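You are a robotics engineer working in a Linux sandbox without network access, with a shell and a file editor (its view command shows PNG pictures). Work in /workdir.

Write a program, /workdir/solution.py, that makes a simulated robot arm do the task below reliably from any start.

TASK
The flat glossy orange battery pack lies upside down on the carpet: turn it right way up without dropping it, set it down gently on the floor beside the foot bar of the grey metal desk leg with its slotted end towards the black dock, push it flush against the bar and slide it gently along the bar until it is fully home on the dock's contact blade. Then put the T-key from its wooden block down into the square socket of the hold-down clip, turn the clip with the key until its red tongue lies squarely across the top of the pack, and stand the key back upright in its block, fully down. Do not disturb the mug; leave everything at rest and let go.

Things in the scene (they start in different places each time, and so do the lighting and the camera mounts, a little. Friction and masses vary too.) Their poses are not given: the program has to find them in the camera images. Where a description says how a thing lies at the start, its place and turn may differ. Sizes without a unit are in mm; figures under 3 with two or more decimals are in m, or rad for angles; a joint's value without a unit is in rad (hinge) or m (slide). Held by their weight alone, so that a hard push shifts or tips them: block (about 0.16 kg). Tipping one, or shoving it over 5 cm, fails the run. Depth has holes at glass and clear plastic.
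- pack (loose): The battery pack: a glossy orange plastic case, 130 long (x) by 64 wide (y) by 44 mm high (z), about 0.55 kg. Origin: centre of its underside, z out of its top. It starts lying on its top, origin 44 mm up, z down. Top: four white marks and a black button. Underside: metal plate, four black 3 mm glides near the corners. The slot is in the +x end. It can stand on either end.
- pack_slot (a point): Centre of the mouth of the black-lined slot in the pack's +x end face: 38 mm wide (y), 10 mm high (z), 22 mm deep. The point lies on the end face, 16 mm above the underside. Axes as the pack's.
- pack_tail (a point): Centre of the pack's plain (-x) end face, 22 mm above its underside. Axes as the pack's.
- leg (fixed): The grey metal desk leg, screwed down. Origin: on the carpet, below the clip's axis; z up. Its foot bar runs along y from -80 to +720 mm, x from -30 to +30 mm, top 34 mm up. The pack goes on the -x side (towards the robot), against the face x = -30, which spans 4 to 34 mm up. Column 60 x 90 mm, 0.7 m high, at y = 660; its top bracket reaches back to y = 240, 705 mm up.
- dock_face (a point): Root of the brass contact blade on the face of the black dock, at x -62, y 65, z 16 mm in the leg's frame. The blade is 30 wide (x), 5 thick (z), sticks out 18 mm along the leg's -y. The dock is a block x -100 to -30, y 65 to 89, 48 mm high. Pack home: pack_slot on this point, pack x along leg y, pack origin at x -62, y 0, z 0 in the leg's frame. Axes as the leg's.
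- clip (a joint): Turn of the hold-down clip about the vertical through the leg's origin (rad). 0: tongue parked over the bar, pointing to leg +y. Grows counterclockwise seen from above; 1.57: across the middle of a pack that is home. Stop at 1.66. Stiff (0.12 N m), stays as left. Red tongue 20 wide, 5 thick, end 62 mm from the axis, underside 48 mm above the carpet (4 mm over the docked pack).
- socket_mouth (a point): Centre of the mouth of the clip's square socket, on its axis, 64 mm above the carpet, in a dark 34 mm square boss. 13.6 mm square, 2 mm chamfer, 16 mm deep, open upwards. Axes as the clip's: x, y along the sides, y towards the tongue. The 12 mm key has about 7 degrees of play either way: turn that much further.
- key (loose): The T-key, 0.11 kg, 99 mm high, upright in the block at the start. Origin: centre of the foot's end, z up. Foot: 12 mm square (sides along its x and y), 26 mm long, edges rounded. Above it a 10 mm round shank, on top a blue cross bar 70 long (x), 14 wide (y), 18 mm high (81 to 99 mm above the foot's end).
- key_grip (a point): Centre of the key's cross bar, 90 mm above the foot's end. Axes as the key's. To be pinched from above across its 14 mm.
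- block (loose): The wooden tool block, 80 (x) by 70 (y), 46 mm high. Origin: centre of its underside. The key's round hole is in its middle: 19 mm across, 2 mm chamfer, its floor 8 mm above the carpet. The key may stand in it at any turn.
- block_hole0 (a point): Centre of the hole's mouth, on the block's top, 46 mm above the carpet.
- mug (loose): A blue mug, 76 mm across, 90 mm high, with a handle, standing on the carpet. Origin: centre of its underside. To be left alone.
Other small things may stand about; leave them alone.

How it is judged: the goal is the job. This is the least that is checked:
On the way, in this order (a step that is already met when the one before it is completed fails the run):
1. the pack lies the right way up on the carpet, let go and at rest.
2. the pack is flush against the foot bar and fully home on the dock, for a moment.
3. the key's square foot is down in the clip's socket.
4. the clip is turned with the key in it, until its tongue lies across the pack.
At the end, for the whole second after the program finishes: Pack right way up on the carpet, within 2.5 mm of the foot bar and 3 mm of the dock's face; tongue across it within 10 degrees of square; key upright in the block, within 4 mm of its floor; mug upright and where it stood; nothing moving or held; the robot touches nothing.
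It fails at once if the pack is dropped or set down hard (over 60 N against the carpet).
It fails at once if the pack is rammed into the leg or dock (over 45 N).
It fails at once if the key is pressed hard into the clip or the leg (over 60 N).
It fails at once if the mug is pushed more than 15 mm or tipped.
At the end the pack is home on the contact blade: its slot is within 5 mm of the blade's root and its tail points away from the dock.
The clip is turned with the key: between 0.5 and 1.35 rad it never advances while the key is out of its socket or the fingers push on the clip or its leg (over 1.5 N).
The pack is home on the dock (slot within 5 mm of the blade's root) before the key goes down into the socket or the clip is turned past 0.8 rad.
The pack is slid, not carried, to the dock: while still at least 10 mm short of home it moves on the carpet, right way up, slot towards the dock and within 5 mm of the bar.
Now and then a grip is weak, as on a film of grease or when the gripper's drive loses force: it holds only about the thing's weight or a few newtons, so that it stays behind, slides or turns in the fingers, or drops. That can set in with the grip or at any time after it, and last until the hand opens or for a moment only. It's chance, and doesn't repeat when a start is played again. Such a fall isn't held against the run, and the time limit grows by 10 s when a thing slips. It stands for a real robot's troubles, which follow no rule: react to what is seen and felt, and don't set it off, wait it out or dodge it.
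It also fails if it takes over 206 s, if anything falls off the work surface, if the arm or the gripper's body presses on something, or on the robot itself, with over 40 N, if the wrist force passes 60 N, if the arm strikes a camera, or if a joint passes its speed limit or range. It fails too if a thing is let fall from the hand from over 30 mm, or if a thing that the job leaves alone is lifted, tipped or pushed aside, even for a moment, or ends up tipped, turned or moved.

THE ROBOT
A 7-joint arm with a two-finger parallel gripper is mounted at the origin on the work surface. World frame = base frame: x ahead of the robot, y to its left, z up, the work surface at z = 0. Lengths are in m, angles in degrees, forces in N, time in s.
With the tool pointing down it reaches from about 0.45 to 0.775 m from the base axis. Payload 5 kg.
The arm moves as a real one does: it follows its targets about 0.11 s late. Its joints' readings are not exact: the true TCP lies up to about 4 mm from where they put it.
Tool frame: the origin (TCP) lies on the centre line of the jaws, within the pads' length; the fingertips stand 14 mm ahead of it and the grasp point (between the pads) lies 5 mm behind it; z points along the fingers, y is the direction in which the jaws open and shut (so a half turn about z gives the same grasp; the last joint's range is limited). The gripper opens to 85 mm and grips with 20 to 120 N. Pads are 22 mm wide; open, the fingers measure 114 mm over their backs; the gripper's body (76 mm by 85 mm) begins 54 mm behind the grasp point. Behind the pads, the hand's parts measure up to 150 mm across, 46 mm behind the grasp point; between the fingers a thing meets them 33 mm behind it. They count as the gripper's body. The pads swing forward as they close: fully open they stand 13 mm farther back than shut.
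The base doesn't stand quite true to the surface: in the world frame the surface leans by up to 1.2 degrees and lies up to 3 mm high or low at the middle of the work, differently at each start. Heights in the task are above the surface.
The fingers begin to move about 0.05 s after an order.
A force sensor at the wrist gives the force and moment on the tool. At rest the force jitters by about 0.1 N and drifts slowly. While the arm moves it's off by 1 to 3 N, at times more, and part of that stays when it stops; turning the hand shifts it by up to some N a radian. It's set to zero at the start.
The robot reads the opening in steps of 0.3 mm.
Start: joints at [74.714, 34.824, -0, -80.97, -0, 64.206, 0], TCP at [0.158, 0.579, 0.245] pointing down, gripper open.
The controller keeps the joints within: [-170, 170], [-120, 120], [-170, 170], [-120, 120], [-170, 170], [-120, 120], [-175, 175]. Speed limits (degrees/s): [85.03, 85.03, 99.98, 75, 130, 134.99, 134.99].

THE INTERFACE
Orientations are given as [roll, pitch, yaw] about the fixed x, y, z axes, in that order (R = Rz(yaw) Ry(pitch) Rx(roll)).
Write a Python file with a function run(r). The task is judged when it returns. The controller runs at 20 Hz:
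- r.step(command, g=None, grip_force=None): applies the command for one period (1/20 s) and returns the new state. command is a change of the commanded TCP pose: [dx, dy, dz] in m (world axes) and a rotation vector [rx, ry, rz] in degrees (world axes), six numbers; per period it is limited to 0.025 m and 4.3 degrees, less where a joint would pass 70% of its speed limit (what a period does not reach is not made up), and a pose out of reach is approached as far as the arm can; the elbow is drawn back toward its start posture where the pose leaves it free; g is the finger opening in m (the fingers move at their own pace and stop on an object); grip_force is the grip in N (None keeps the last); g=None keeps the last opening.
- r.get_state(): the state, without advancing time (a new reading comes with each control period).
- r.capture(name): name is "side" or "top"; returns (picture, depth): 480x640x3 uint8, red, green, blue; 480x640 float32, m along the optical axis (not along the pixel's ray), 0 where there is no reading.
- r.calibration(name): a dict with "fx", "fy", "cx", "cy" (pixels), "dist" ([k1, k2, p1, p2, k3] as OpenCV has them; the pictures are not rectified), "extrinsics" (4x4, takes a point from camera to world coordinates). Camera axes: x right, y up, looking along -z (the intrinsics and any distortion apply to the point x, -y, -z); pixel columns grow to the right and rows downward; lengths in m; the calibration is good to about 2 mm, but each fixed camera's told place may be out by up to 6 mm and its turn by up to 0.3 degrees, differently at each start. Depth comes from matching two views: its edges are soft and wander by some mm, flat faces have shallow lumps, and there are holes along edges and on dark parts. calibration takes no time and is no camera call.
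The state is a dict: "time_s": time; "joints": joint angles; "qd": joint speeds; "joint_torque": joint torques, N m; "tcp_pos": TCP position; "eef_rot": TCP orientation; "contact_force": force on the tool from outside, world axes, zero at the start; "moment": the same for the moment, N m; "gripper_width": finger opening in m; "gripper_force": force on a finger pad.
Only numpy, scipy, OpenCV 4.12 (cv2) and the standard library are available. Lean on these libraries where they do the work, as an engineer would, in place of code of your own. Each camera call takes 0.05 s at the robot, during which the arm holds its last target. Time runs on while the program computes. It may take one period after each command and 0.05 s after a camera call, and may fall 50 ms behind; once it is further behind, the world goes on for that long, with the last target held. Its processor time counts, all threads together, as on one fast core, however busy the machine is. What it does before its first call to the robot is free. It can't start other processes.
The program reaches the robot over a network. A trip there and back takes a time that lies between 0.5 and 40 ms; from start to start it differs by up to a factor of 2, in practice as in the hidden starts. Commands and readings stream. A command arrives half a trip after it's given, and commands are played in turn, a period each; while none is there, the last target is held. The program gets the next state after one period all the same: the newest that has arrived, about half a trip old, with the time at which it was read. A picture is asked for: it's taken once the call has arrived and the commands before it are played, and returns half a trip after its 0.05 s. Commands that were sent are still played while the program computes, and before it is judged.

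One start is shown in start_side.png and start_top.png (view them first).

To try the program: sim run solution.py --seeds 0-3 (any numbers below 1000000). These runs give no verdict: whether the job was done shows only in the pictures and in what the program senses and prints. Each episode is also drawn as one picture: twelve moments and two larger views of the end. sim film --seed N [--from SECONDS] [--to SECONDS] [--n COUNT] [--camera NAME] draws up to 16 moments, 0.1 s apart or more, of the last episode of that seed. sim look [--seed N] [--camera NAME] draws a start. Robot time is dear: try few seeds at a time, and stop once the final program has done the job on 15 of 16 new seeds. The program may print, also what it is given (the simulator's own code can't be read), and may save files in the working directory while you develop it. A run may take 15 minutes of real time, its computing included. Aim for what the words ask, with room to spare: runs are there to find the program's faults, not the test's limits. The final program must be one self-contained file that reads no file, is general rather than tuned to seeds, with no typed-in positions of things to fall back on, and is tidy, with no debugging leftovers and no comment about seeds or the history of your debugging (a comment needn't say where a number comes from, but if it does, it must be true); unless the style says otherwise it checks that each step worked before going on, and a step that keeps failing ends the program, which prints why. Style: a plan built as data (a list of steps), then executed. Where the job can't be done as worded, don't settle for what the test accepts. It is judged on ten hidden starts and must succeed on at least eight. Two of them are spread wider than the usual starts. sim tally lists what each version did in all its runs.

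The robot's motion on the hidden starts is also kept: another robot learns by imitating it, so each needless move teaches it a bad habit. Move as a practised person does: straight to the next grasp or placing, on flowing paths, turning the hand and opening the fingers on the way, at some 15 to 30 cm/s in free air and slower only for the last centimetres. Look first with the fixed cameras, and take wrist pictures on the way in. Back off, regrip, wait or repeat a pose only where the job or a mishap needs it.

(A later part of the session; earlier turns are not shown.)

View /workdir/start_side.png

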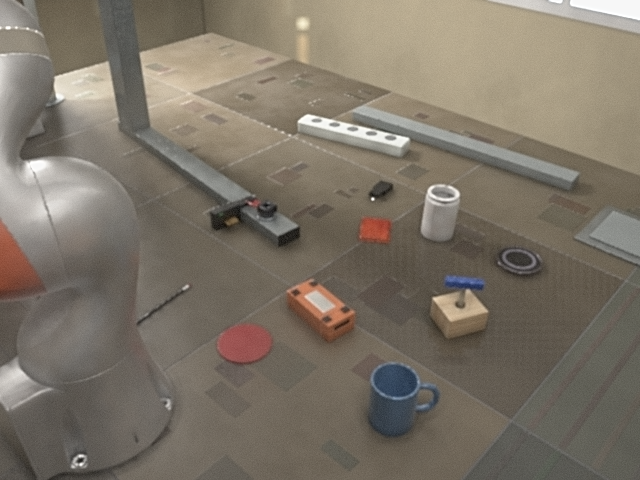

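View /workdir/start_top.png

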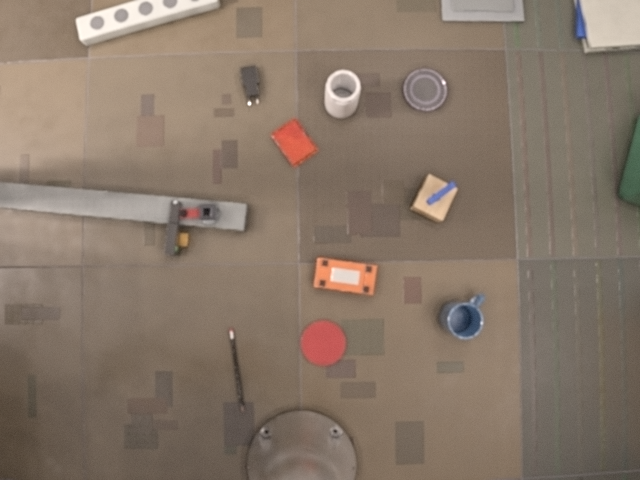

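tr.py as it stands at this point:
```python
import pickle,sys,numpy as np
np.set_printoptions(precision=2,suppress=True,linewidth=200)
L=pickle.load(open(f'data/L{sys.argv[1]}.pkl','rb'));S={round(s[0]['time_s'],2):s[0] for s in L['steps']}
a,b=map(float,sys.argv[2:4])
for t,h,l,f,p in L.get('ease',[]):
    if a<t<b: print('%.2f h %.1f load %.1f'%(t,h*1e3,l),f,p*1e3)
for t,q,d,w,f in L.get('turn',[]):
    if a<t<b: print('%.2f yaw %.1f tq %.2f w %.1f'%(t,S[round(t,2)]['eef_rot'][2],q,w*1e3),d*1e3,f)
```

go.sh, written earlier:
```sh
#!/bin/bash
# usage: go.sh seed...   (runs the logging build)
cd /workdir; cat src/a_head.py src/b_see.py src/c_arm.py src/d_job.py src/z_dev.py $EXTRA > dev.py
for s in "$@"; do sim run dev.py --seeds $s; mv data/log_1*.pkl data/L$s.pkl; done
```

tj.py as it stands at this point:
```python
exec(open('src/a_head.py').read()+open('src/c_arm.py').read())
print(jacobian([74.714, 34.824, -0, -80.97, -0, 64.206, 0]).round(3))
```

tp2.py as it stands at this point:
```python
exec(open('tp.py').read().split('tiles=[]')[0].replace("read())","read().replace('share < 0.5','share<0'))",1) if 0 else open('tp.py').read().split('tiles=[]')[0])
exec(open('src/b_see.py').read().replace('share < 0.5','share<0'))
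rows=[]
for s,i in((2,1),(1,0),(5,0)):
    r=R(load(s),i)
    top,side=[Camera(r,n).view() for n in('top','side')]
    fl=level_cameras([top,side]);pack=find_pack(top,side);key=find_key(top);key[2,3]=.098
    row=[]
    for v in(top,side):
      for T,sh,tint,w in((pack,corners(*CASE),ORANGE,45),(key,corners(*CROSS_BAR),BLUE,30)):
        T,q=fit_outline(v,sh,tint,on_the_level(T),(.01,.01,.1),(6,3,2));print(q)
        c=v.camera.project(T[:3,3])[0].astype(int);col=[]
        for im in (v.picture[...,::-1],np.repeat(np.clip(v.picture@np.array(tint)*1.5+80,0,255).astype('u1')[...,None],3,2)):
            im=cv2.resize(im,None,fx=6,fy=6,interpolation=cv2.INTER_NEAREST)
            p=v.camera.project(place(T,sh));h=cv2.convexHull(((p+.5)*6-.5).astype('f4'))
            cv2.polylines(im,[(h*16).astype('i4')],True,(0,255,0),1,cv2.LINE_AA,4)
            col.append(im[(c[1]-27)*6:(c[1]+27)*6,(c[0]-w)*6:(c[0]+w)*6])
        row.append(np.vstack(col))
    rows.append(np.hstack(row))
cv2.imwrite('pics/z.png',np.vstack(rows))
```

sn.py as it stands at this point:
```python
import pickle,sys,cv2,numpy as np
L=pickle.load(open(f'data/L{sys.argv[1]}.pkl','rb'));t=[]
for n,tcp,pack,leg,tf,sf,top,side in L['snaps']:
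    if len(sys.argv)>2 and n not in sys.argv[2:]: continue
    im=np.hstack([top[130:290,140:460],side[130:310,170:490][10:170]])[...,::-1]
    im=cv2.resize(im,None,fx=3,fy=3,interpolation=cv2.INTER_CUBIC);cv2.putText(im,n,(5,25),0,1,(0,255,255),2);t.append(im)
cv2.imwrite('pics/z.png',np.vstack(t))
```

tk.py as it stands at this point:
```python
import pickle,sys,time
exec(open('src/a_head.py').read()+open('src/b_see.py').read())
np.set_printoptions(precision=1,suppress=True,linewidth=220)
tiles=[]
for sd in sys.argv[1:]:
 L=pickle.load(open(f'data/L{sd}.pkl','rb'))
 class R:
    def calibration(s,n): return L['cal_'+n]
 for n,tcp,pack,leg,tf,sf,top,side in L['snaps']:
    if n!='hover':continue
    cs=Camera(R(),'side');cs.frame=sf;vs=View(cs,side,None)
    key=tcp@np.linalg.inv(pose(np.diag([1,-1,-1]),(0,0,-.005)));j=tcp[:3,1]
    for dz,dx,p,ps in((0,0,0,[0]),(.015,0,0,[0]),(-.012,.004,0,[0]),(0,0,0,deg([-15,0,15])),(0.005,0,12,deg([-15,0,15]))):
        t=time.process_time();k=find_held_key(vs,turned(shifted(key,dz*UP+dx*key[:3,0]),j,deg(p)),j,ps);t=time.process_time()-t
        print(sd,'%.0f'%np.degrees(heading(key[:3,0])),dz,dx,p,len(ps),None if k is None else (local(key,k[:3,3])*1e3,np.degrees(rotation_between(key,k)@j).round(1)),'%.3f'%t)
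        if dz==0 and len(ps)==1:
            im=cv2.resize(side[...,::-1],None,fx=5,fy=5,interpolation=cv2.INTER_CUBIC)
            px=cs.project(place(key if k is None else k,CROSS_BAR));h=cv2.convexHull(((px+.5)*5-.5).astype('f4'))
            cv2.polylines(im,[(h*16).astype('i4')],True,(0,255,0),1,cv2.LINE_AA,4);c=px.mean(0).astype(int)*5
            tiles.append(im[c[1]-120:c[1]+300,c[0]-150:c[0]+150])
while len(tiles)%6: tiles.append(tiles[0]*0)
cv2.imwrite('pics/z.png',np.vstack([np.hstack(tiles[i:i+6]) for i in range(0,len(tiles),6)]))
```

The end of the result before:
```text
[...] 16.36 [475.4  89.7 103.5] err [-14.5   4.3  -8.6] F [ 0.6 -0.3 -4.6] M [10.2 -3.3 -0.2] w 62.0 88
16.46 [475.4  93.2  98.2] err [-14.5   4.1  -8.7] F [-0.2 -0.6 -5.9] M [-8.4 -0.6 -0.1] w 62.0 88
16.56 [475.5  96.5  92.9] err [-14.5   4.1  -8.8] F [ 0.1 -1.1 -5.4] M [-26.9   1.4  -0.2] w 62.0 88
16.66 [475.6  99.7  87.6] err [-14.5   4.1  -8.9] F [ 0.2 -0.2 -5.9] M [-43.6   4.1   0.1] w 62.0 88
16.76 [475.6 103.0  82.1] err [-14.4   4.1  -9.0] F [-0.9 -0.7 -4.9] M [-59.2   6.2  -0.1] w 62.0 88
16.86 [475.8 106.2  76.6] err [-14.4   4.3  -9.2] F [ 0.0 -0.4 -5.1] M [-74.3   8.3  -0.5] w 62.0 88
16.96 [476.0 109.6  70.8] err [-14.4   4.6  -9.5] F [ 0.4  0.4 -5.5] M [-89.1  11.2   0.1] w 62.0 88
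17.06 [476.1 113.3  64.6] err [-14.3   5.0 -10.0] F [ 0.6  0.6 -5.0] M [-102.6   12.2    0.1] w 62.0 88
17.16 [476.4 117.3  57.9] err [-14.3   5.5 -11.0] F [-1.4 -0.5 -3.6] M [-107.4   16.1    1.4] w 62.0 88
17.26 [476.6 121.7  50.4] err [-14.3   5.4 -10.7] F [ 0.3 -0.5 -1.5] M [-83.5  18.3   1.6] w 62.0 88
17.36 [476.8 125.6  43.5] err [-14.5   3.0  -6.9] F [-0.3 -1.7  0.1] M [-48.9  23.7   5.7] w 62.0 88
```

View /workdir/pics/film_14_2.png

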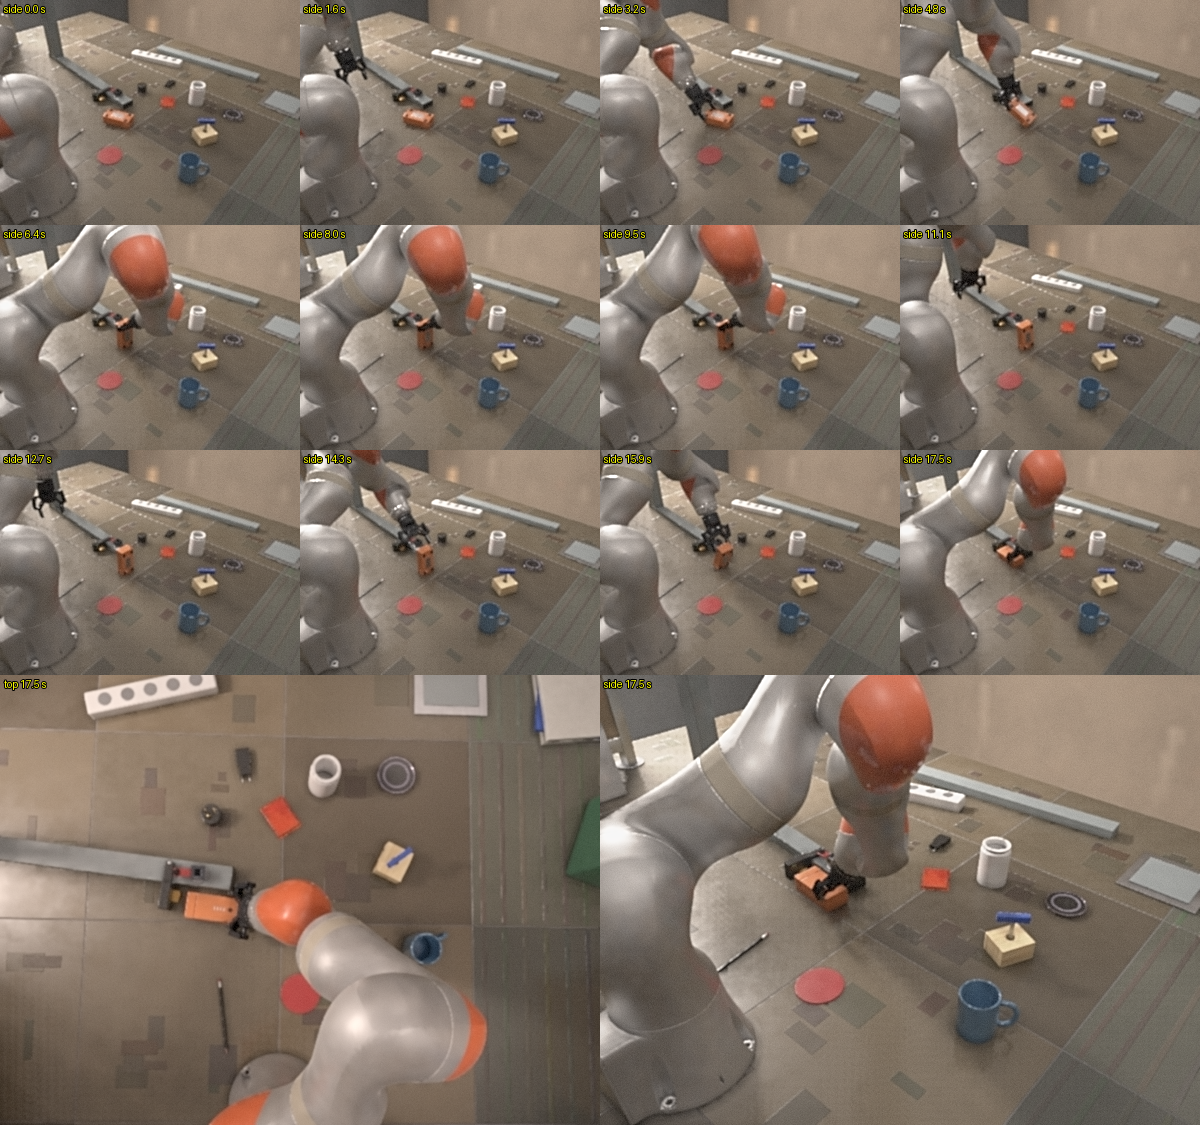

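```bash
cd /workdir; cp data/L1.pkl data/La1.pkl; cat > src/x_pre.py <<'E'
def _run(r):
    job=Job(r); g=edge_grasp(job.pack,LEANS[0])
    job.arm.move([Waypoint(shifted(g,0.10*unit(UP-g[:3,2]))),Waypoint(shifted(g,0.055*unit(UP-g[:3,2])),BRISK)])
    job.arm.hold(2); snap(job,'pre')
E
EXTRA=src/x_pre.py ./go.sh 1 2 3 5 6 7 >/dev/null; for s in 1 2 3 5 6 7; do mv data/L$s.pkl data/P$s.pkl; done
cat > th.py <<'E'
import pickle,sys,time
exec(open('src/a_head.py').read()+open('src/b_see.py').read())
tiles=[]
for sd in (1,2,3,5,6,7):
    L=pickle.load(open(f'data/P{sd}.pkl','rb'))
    class R:
        def calibration(s,n): return L['cal_'+n]
    n,tcp,pack,leg,tf,sf,top,side=L['snaps'][0];row=[]
    for nm,fr,pic in(('top',tf,top),('top',tf,None),('side',sf,side)):
        c=Camera(R(),nm);c.frame=fr
        if pic is None: pic=np.repeat(np.clip(top@np.array([1.6,0,-1.])*2,0,255).astype('u1')[...,None],3,2)
        im=cv2.resize(pic[...,::-1],None,fx=4,fy=4,interpolation=cv2.INTER_CUBIC)
        for sg in(1,-1):
            box=np.array(list(product((-.011,.011),(sg*.0425,sg*.057),(0.001,-.036))))
            px=c.project(place(tcp,box));h=cv2.convexHull(((px+.5)*4-.5).astype('f4'))
            cv2.polylines(im,[(h*16).astype('i4')],True,(0,255,0),1,cv2.LINE_AA,4)
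        m=c.project(place(tcp,[[0,0,-.03]]))[0].astype(int)*4
        row.append(im[m[1]-200:m[1]+200,m[0]-165:m[0]+165])
    tiles.append(np.hstack(row))
cv2.imwrite('pics/z.png',np.vstack([np.hstack(tiles[i:i+2]) for i in range(0,6,2)]))
E
python3 th.py
```

View /workdir/pics/z.png

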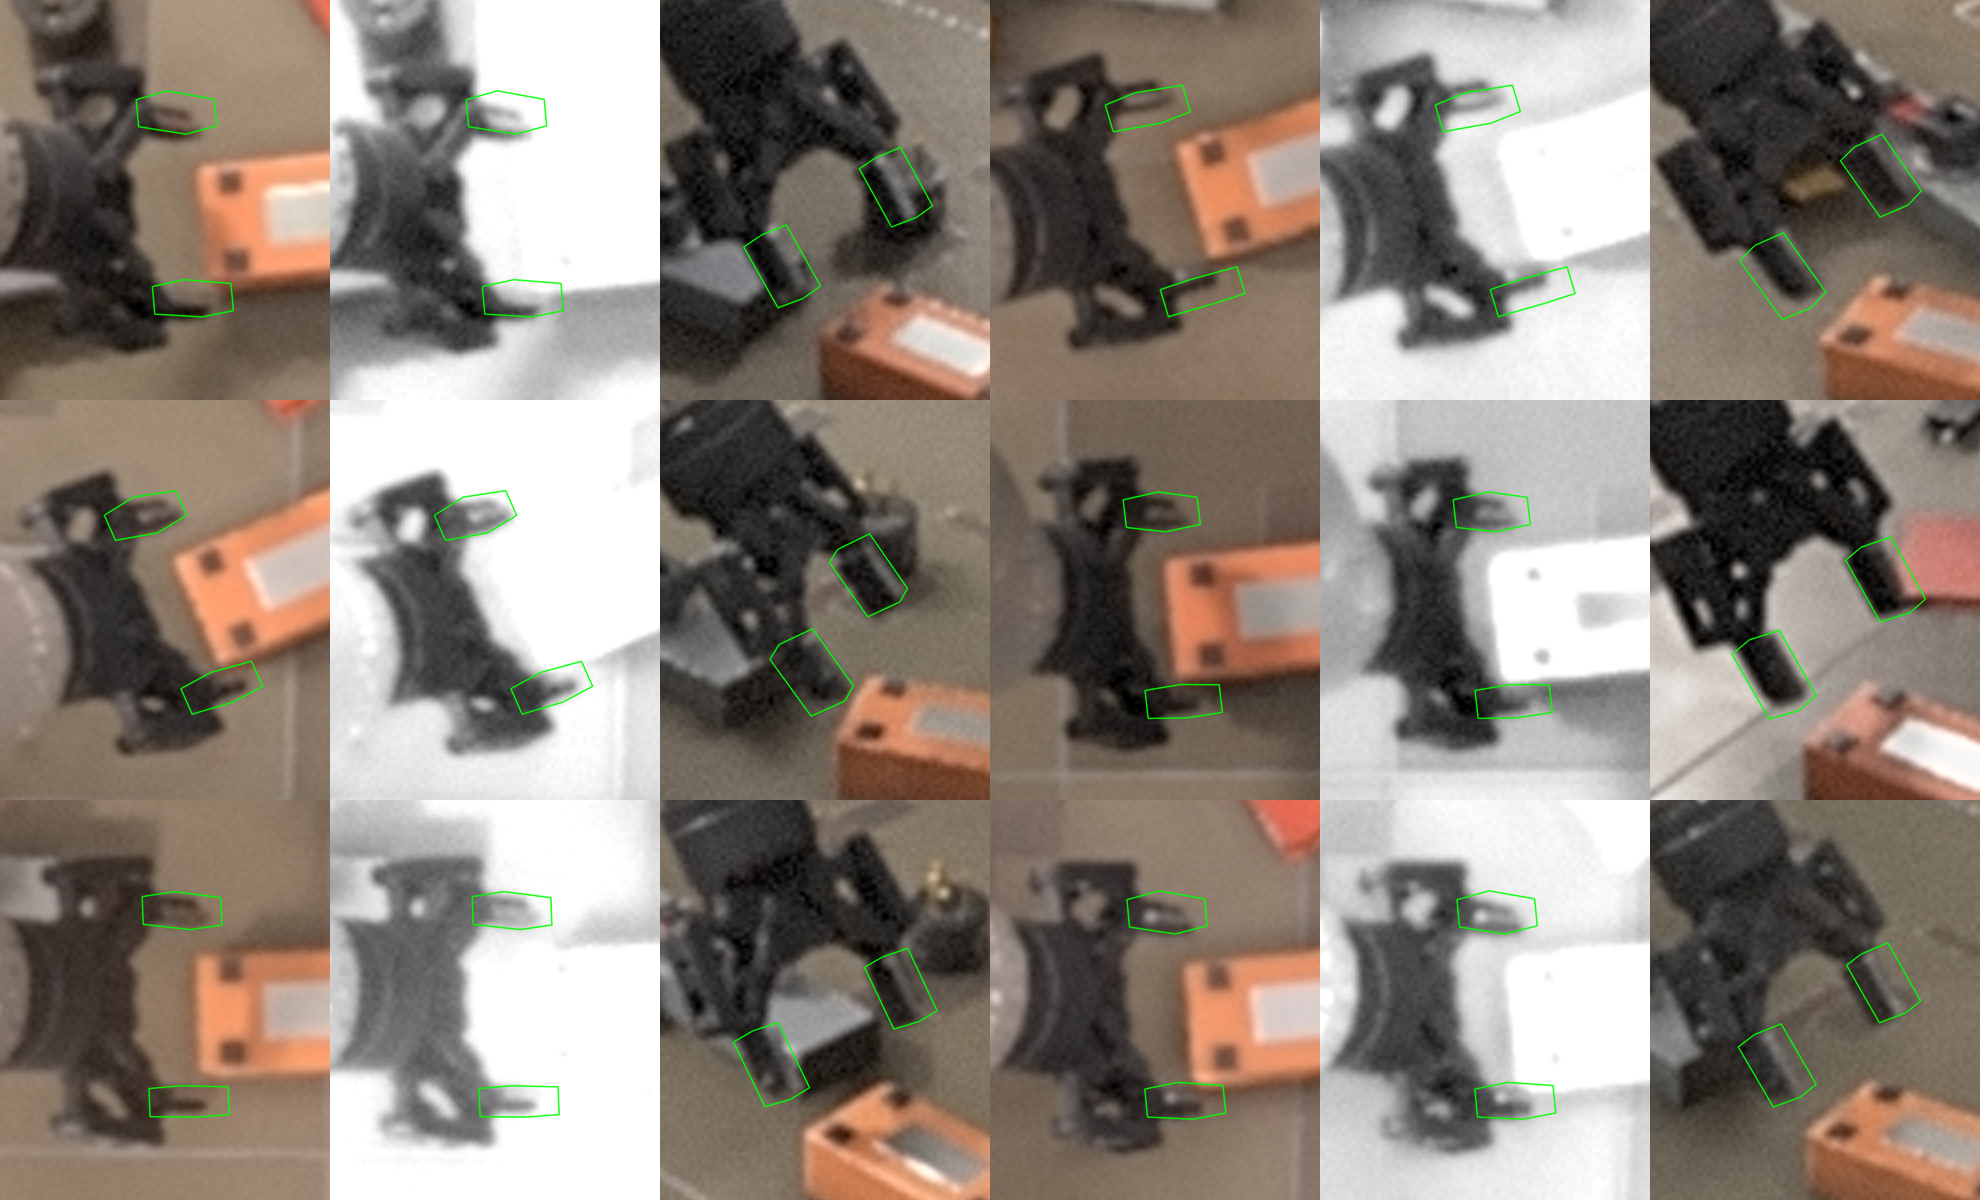

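```bash
cd /workdir; cat > src/hand.py <<'E'
def link(half_width, *joints):
    """Corners of a link of the hand's right side: joints are (y, z, radius) in mm in the tool frame."""
    return np.array([(x, y + r * np.cos(a), z + r * np.sin(a)) for y, z, r in joints
                     for a in np.arange(8) * np.pi / 4 for x in (-half_width, half_width)]) / 1000


# The dark parts of the open hand, as convex pieces: inner and outer links, knuckles, fingers, body.
HAND_SIDE = [link(19.5, (13, -87, 6), (50, -44, 6)), link(13.5, (62, -98, 6), (68, -50, 6.5)),
             link(13.5, (68, -50, 6.5), (50, -44, 6), (53, -32, 4)), link(9, (53, -32, 3.5), (53, -3, 3.5))]
HAND = HAND_SIDE + [piece * (1, -1, 1) for piece in HAND_SIDE]
HAND.append(np.vstack([link(15, (-20, -66, 7), (20, -66, 7))] +
                      [[(0.0375 * np.cos(a), 0.040 * np.sin(a), z) for a in np.arange(12) * np.pi / 6]
                       for z in (-0.100, -0.150)]))


def hand_shift(view, hand):
    """How many pixels from its place the open hand's dark outline shows, and how well it matches."""
    zoom, half, reach = 3, 60, 9
    centre = np.round(view.camera.project(place(hand, -0.05 * UP))[0])

    def drawn(pieces):
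        mask = np.zeros((2 * half * zoom,) * 2, np.uint8)
        for piece in pieces:
            pixels = (view.camera.project(place(hand, piece)) - centre + half) * zoom
            cv2.fillConvexPoly(mask, cv2.convexHull(np.round(pixels).astype(np.int32)), 255)
        return mask

    def edges(image):
        image = cv2.GaussianBlur(image.astype(np.float32), (0, 0), zoom)
        return np.dstack(np.gradient(image))

    front = np.vstack(HAND)
    front = cv2.dilate(drawn([front[front[:, 2] > -0.080]]), np.ones((5 * zoom,) * 2, np.uint8))
    model = edges(drawn(HAND) / -255) * (front[..., None] > 0)
    shift = (half + reach - centre) * zoom
    patch = cv2.warpAffine(view.picture[..., 0], np.c_[zoom * np.eye(2), shift], (2 * (half + reach) * zoom,) * 2)
    seen = edges(np.log(patch + 30.0))
    seen /= np.linalg.norm(seen, axis=2, keepdims=True) + 0.03
    scores = cv2.matchTemplate(seen, model.astype(np.float32), cv2.TM_CCORR)
    _, best, _, at = cv2.minMaxLoc(scores)
    return np.array(at) / zoom - reach, best / np.linalg.norm(model, axis=2).sum()
E
cat > th.py <<'E'
import pickle,sys,time
exec(open('src/a_head.py').read()+open('src/b_see.py').read()+open('src/hand.py').read())
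np.set_printoptions(precision=1,suppress=True,linewidth=220)
tiles=[]
for sd in (1,2,3,5,6,7):
    L=pickle.load(open(f'data/P{sd}.pkl','rb'))
    class R:
        def calibration(s,n): return L['cal_'+n]
    n,tcp,pack,leg,tf,sf,top,side=L['snaps'][0];row=[];A=[];b=[];q=[]
    for nm,fr,pic in(('top',tf,top),('side',sf,side)):
        c=Camera(R(),nm);c.frame=fr;t=time.process_time();sh,sc=hand_shift(View(c,pic,None),tcp);t=time.process_time()-t
        p=place(tcp,-.05*UP);J=(c.project(p+np.eye(3)*1e-3)-c.project(p)).T;A.append(J);b.append(sh);q.append(sc)
        im=cv2.resize(np.clip(pic[...,::-1]*1.5,0,255).astype('u1'),None,fx=5,fy=5,interpolation=cv2.INTER_CUBIC);mk=np.zeros(im.shape[:2],'u1')
        for box in HAND:
            px=c.project(place(tcp,box))+sh;cv2.fillConvexPoly(mk,cv2.convexHull(((px+.5)*5-.5).round().astype('i4')),255)
        cv2.drawContours(im,cv2.findContours(mk,cv2.RETR_LIST,1)[0],-1,(0,255,0),1)
        m=c.project(place(tcp,[[0,0,-.05]]))[0].astype(int)*5
        row.append(im[m[1]-250:m[1]+250,m[0]-240:m[0]+240])
    x=np.linalg.lstsq(np.vstack(A),np.hstack(b),rcond=None)[0]
    print(sd,'%.3f'%t,np.round(q,2).tolist(),'top only',np.linalg.solve(A[0][:,:2],b[0]),'both',x,'res',np.vstack(A)@x-np.hstack(b))
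    tiles.append(np.hstack(row))
cv2.imwrite('pics/z.png',np.vstack([np.hstack(tiles[i:i+2]) for i in range(0,6,2)]))
E
python3 th.py
```

View /workdir/pics/z.png

```text
1 0.027 [0.4300000071525574, 0.4000000059604645] top only [-6. 11.] both [-5.7  8.9  5.7] res [ 0.6 -0.7 -0.9  0.1]
2 0.026 [0.4099999964237213, 0.30000001192092896] top only [ 3.8 13. ] both [ 4.3 12.   3.2] res [ 0.3 -0.3 -0.4  0. ]
3 0.024 [0.46000000834465027, 0.3400000035762787] top only [-2.9  6.1] both [-3.5  5.8  4. ] res [-0.1  0.1  0.1 -0. ]
5 0.026 [0.47999998927116394, 0.5400000214576721] top only [ 0.2 11.5] both [ 0.7 10.7  2.1] res [ 0.4 -0.4 -0.6  0.1]
6 0.018 [0.3799999952316284, 0.3799999952316284] top only [ 0.6 10.2] both [ 1.5  9.5 -0.6] res [ 0.4 -0.4 -0.6 -0. ]
7 0.019 [0.4099999964237213, 0.36000001430511475] top only [-3.7 11.4] both [-2.6 11.  -2.3] res [ 0.4 -0.3 -0.5  0. ]
```

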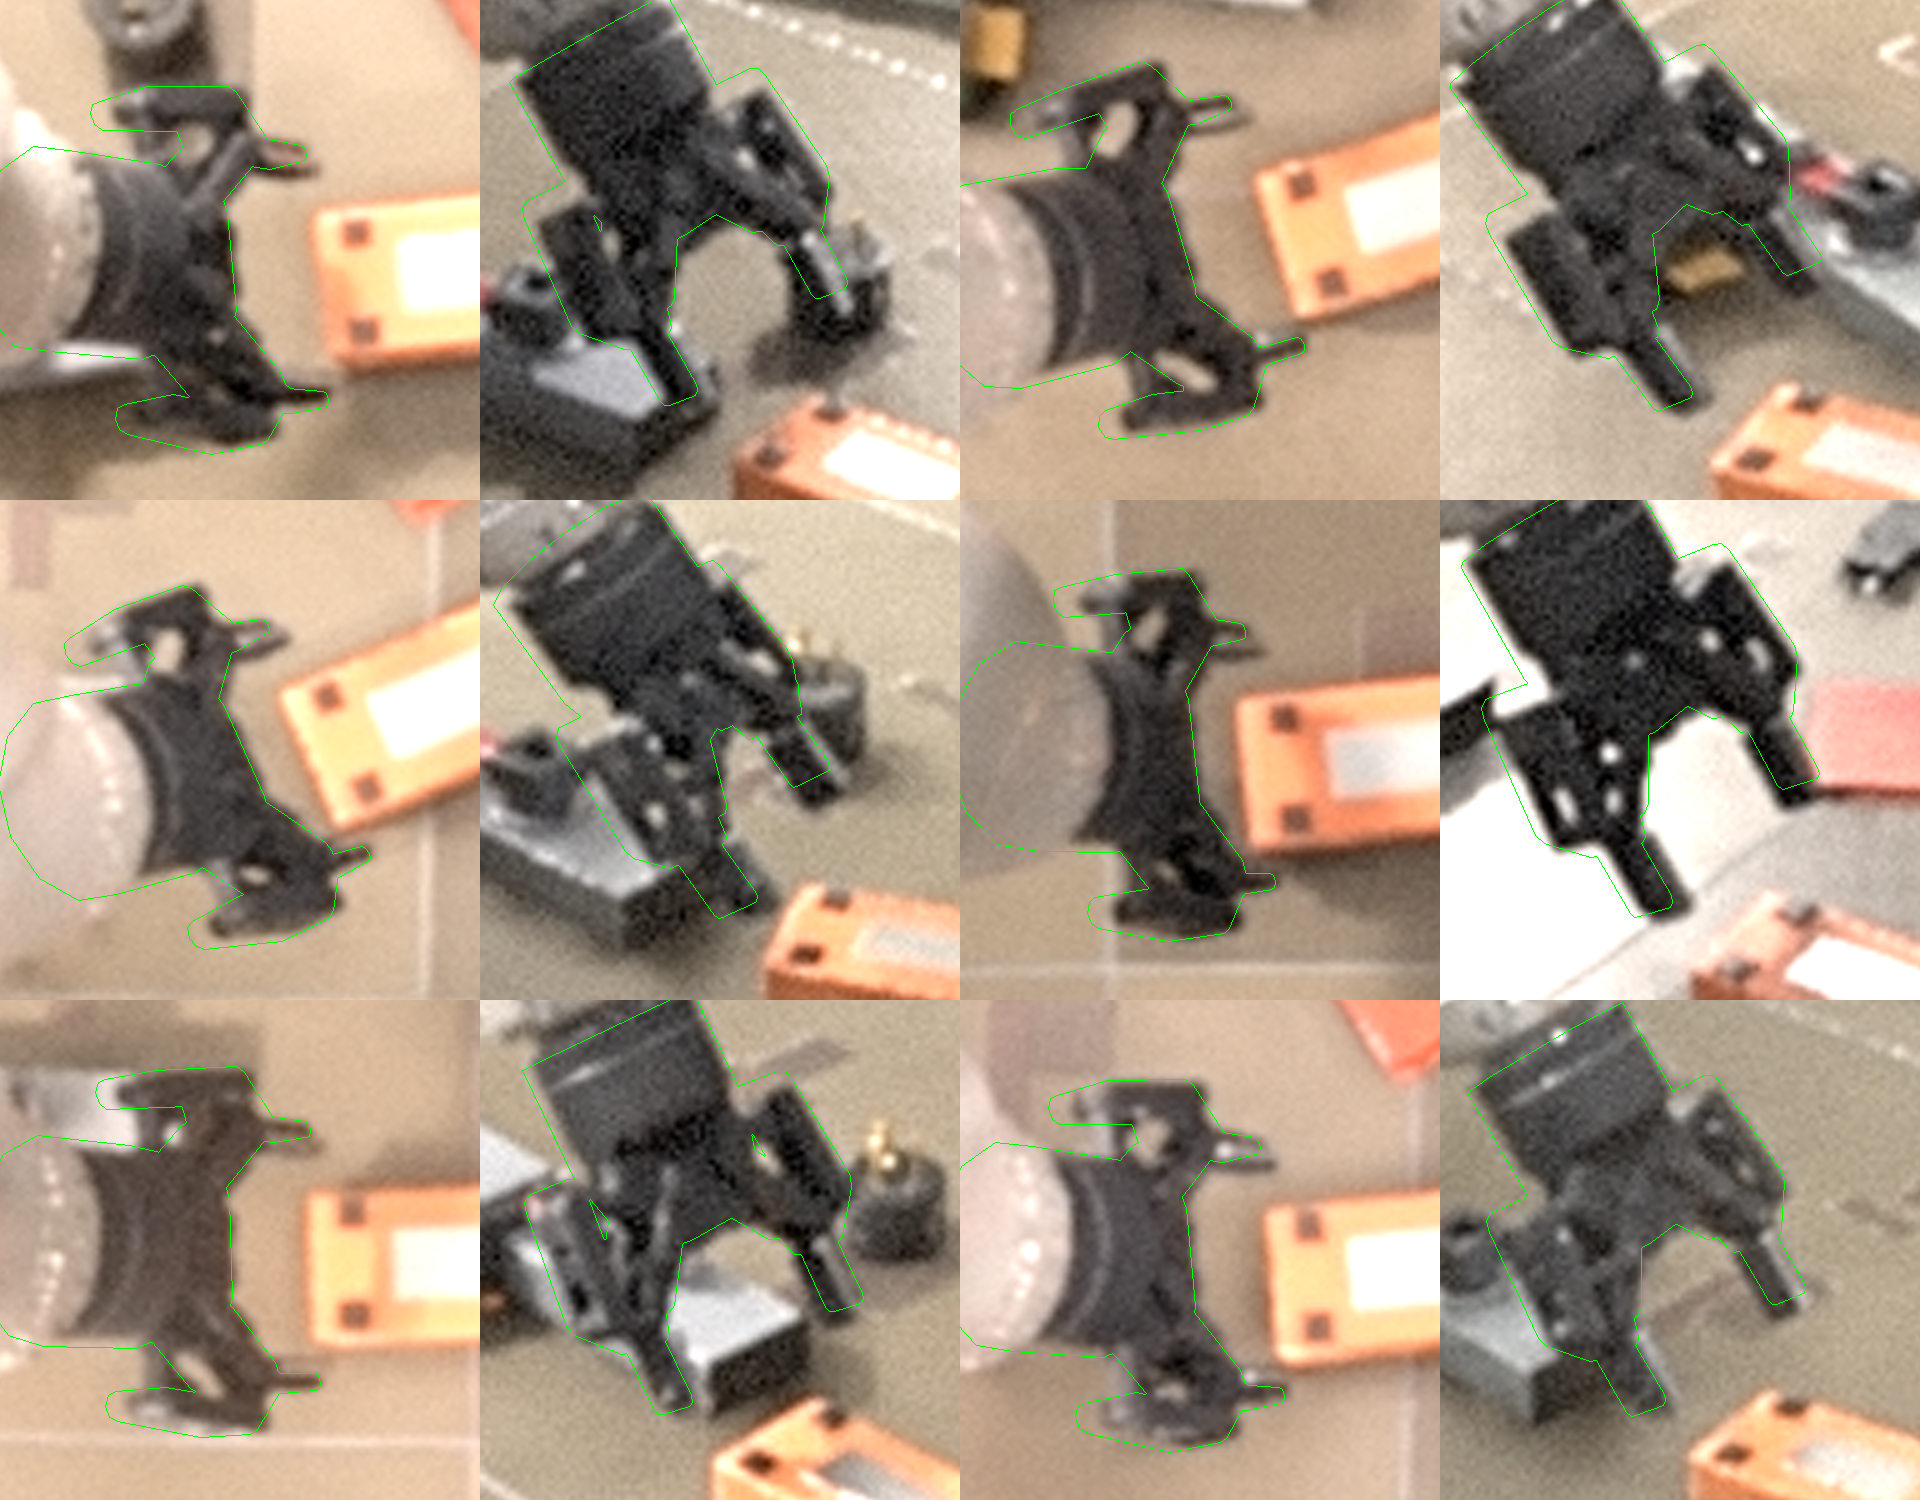

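```bash
cd /workdir; cat > oh.py <<'E'
import pickle,sys,time
exec(open('src/a_head.py').read()+open('src/b_see.py').read()+open('src/hand.py').read())
np.set_printoptions(precision=1,suppress=True,linewidth=220)
D=[]
for sd in (1,2,3,5,6,7):
    L=pickle.load(open(f'data/P{sd}.pkl','rb'))
    class R:
        def calibration(s,n): return L['cal_'+n]
    n,tcp,pack,leg,tf,sf,top,side=L['snaps'][0]
    for nm,fr,pic in(('top',tf,top),('side',sf,side)):
        c=Camera(R(),nm);c.frame=fr;D.append((View(c,pic,None),tcp))
def mk(p):
    S=[link(p[0],(p[1],-87,6),(p[2],p[3],6)),link(p[4],(p[5],p[6],6),(p[7],p[8],6)),link(p[9],(p[7],p[8],6),(p[2],p[3],6),(53,p[10],4)),link(p[11],(p[12],-32,p[13]),(p[12],1-p[13],p[13]))]
    H=S+[x*(1,-1,1) for x in S]
    H.append(np.vstack([link(p[14],(-p[15],p[16],7),(p[15],p[16],7))]+[[(p[17]/1e3*np.cos(a),p[17]/1e3*np.sin(a),z) for a in np.arange(12)*np.pi/6] for z in(p[18]/1e3,-.15)]))
    return H
def ev(p):
    global HAND
    HAND=mk(p);return np.mean([hand_shift(*d)[1] for d in D])
p=np.array([18,13,50,-49,13,62,-93,68,-53,13,-37,9,52,3.5,15,20,-71,36,-100.]);best=ev(p);print(best)
for step in(3,2,2,1,1):
    for i in range(len(p)):
        for sg in(1,-1):
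            ok=False
            while True:
                q=p.copy();q[i]+=sg*step*(.5 if i==13 else 1)
                if q[13]<2 or min(q[[0,4,9,11,14]])<5:break
                e=ev(q)
                if e>best+3e-4:p,best,ok=q,e,True
                else:break
            if ok:break
    print(best,p.tolist(),flush=True)
HAND=mk(p)
for k in range(6):
    A=[];b=[]
    for v,tcp in D[2*k:2*k+2]:
        sh,sc=hand_shift(v,tcp);c=v.camera;pp=place(tcp,-.05*UP);A.append((c.project(pp+np.eye(3)*1e-3)-c.project(pp)).T);b.append(sh);print('%.2f'%sc,end=' ')
    x=np.linalg.lstsq(np.vstack(A),np.hstack(b),rcond=None)[0];print(x,np.vstack(A)@x-np.hstack(b))
E
time python3 oh.py
```

```text
0.4201479
0.49779072 [21.0, 13.0, 53.0, -52.0, 10.0, 50.0, -96.0, 68.0, -53.0, 10.0, -40.0, 6.0, 49.0, 5.0, 15.0, 20.0, -68.0, 42.0, -100.0]
0.5086389 [21.0, 7.0, 51.0, -52.0, 10.0, 48.0, -96.0, 68.0, -49.0, 12.0, -40.0, 6.0, 49.0, 5.0, 15.0, 18.0, -68.0, 44.0, -102.0]
0.51200646 [21.0, 7.0, 51.0, -52.0, 12.0, 48.0, -96.0, 68.0, -49.0, 12.0, -40.0, 6.0, 49.0, 5.0, 15.0, 18.0, -68.0, 44.0, -102.0]
0.5183742 [21.0, 7.0, 50.0, -52.0, 12.0, 48.0, -96.0, 67.0, -49.0, 12.0, -40.0, 5.0, 49.0, 5.5, 15.0, 19.0, -67.0, 44.0, -102.0]
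0.51951736 [21.0, 7.0, 50.0, -52.0, 13.0, 48.0, -96.0, 67.0, -49.0, 12.0, -40.0, 5.0, 49.0, 5.5, 14.0, 20.0, -67.0, 44.0, -102.0]
0.55 0.51 [-5.4  8.3  0.1] [ 0.3 -0.4 -0.5  0. ]
0.52 0.40 [ 4.8 10.4 -2. ] [ 0.1 -0.1 -0.1  0. ]
0.54 0.50 [-1.2  3.3 -0.8] [ 0.4 -0.4 -0.6  0. ]
0.55 0.70 [ 0.7  8.4 -1.7] [ 0.5 -0.5 -0.7  0.1]
0.49 0.53 [ 2.   9.1 -4.8] [ 0.2 -0.2 -0.3 -0. ]
0.46 0.46 [-1.8  9.5 -6.9] [ 0. -0. -0.  0.]

real	0m56.692s
user	0m57.175s
sys	0m0.072s
```

```bash
cd /workdir; cp data/L0.pkl data/La0.pkl; cat > tk2.py <<'E'
import pickle,sys,time
exec(open('src/a_head.py').read()+open('src/b_see.py').read())
np.set_printoptions(precision=1,suppress=True,linewidth=220)
for sd in sys.argv[1:]:
 L=pickle.load(open(f'data/L{sd}.pkl','rb'))
 class R:
    def calibration(s,n): return L['cal_'+n]
 n,tcp,pack,leg,tf,sf,top,side=[s for s in L['snaps'] if s[0]=='hover'][0]
 cs=Camera(R(),'side');cs.frame=sf;vs=View(cs,side,None)
 home=leg@pose(about(UP,np.pi/2),PACK_HOME)
 p,sh=fit_outline(vs,CASE,ORANGE,lambda x:shifted(home,sf[:3,:2]@x),(.01,.01))
 key=tcp@np.linalg.inv(pose(np.diag([1,-1,-1]),(0,0,-.005)));j=tcp[:3,1]
 k0=find_held_key(vs,key,j,[0]);cs.frame=shifted(sf,home[:3,3]-p[:3,3]);k=find_held_key(vs,key,j,[0])
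 print(sd,'%.0f'%np.degrees(heading(key[:3,0])),(p[:3,3]-home[:3,3])@sf[:3,:2]*1e3,'%.2f'%sh,'raw',local(key,k0[:3,3])*1e3,'pinned',local(key,k[:3,3])*1e3,[a for t,a in L['notes'] if a[0]=='seated' or str(a[0]).startswith('turned')][:2])
E
python3 tk2.py a0 a1; python3 - <<'E'
import pickle,numpy as np
for s in('2','a1'):
  L=pickle.load(open(f'/workdir/data/L{s}.pkl','rb'));q=np.array([x[0]['joints'] for x in L['steps']]);print(q.min(0).round(1),q.max(0).round(1),L['steps'][q[:,3].argmin()][0]['time_s'])
E
python3 tr.py a1 36 42.5 | cut -c1-90 | awk 'NR%2'
```

```text
a0 -97 [-0.9  1.3] 0.78 raw [-7.5  0.  -0.3] pinned [-5.5 -0.   1.7] [['seated', 0, 'along/across', array([1.3, 0.1]), 'leg', array([ 0.1, -1.3]), 'z', np.float64(-1.4)], ['turned', np.float64(135.2), array([2.3, 1. , 0. ])]]
a1 -70 [-0.3 -0.2] 0.85 raw [-1.3  0.   2.5] pinned [-0.9  0.   2.5] [['seated', 1, 'along/across', array([4. , 0.4]), 'leg', array([ 1.2, -3.9]), 'z', np.float64(-2.0)], ['turned play 13.4', array([2. , 5.2, 1. ])]]
36.57 h 70.2 load 0.1 [ 0.  0. -0.] [576.09 244.76 155.22]
36.67 h 69.8 load 0.8 [ 0.  0. -0.] [576.13 244.78 154.82]
36.77 h 68.9 load 0.5 [-0.03 -0.02  0.  ] [576.17 244.76 153.9 ]
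36.87 h 67.6 load 0.4 [-0.04 -0.    0.  ] [576.13 244.79 152.64]
36.97 h 66.5 load 0.8 [-0.01 -0.03  0.  ] [576.11 244.8  151.48]
37.07 h 65.3 load 0.4 [-0.05 -0.04  0.  ] [576.13 244.77 150.27]
37.17 h 64.1 load 0.5 [-0.01 -0.01  0.  ] [576.09 244.81 149.07]
37.27 h 62.8 load 0.6 [-0.04 -0.02  0.  ] [576.12 244.8  147.85]
37.37 h 62.0 load 16.9 [-1.44 -1.13  0.  ] [576.31 244.83 147.01]
37.47 h 62.3 load 6.1 [-1.02 -0.42  0.  ] [576.26 244.8  147.26]
37.57 h 62.5 load 2.3 [-0.01  0.08 -0.  ] [576.07 244.74 147.47]
37.67 h 62.4 load 3.4 [ 0.31  0.2  -0.  ] [576.01 244.71 147.39]
37.77 h 62.3 load 7.4 [-0.2  -0.11  0.  ] [576.08 244.68 147.29]
37.87 h 62.2 load 8.1 [-0.38 -0.19  0.  ] [576.12 244.69 147.23]
38.57 h 65.0 load 0.4 [-0.03 -0.05  0.  ] [577.35 241.32 149.95]
38.67 h 64.8 load 0.7 [-0.02 -0.02  0.  ] [577.47 241.03 149.75]
38.77 h 63.8 load 0.8 [-0.01 -0.01  0.  ] [577.48 240.99 148.85]
38.87 h 62.7 load 0.1 [-0.02 -0.03  0.  ] [577.49 241.   147.67]
38.97 h 61.5 load 0.5 [-0.01 -0.03  0.  ] [577.47 241.01 146.47]
39.07 h 60.3 load 0.4 [ 0.21  0.09 -0.  ] [577.46 241.02 145.27]
39.17 h 59.1 load 0.5 [ 0.26  0.05 -0.  ] [577.49 241.02 144.08]
39.27 h 57.9 load 0.6 [ 0.29  0.08 -0.  ] [577.48 241.02 142.88]
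39.37 h 56.7 load 0.6 [ 0.29  0.09 -0.  ] [577.49 241.01 141.72]
39.47 h 55.5 load 0.5 [ 0.31  0.08 -0.  ] [577.45 241.08 140.5 ]
39.57 h 54.3 load 0.5 [ 0.32  0.08 -0.  ] [577.5  241.05 139.3 ]
39.67 h 53.1 load 0.5 [ 0.31  0.11 -0.  ] [577.47 241.03 138.06]
39.77 h 51.9 load 0.7 [ 0.35  0.12 -0.  ] [577.47 241.04 136.87]
39.87 h 50.7 load 0.7 [ 0.34  0.1  -0.  ] [577.5  241.02 135.72]
39.97 h 49.5 load 0.4 [ 0.35  0.09 -0.  ] [577.53 241.   134.49]
40.07 h 48.3 load 0.3 [ 0.4   0.11 -0.  ] [577.49 241.03 133.28]
40.17 h 47.1 load 0.5 [ 0.41  0.13 -0.  ] [577.5  241.02 132.11]
40.37 yaw -70.5 tq -0.01 w 13.5 [-0.11 -0.07  0.3 ] [-2.64 -1.26  0.  ]
40.47 yaw -69.7 tq 0.01 w 13.5 [-0.22 -0.12  0.9 ] [ 0.34  0.13 -0.  ]
40.57 yaw -66.5 tq 0.02 w 13.5 [-0.21 -0.11  1.  ] [ 2.23  0.97 -0.  ]
40.67 yaw -61.3 tq 0.03 w 13.5 [ 0.02 -0.    1.  ] [ 4.04  2.12 -0.  ]
40.77 yaw -55.7 tq 0.11 w 13.5 [0.48 0.26 1.  ] [ 4.65  3.17 -0.  ]
40.87 yaw -49.9 tq 0.15 w 13.5 [0.97 0.6  1.  ] [ 3.85  3.19 -0.  ]
40.97 yaw -44.2 tq 0.14 w 13.5 [1.35 0.93 1.  ] [ 2.95  3.07 -0.  ]
41.07 yaw -38.4 tq 0.14 w 13.5 [1.62 1.23 1.  ] [ 2.25  3.02 -0.  ]
41.17 yaw -32.7 tq 0.13 w 13.5 [1.82 1.52 1.  ] [ 1.79  3.21 -0.  ]
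41.27 yaw -26.9 tq 0.14 w 13.5 [1.98 1.84 1.  ] [ 1.54  3.57 -0.  ]
41.37 yaw -21.1 tq 0.14 w 13.5 [2.13 2.19 1.  ] [ 1.24  3.86 -0.  ]
41.47 yaw -15.4 tq 0.14 w 13.5 [2.24 2.57 1.  ] [ 0.88  3.91 -0.  ]
41.57 yaw -9.6 tq 0.13 w 13.5 [2.32 2.96 1.  ] [ 0.49  3.93 -0.  ]
41.67 yaw -3.8 tq 0.12 w 13.5 [2.35 3.34 1.  ] [ 0.11  3.94 -0.  ]
41.77 yaw 1.9 tq 0.12 w 13.5 [2.36 3.72 1.  ] [-0.29  3.92 -0.  ]
41.87 yaw 7.7 tq 0.13 w 13.5 [2.32 4.1  1.  ] [-0.72  3.89 -0.  ]
41.97 yaw 13.3 tq 0.11 w 13.5 [2.24 4.48 1.  ] [-1.07  3.82 -0.  ]
42.07 yaw 17.3 tq 0.10 w 13.5 [2.13 4.84 1.  ] [-1.17  3.22 -0.  ]
42.17 yaw 19.5 tq 0.09 w 13.5 [2.03 5.1  1.  ] [-1.09  2.49 -0.  ]
Traceback (most recent call last):
  File "<stdin>", line 3, in <module>
FileNotFoundError: [Errno 2] No such file or directory: '/workdir/data/L2.pkl'
```

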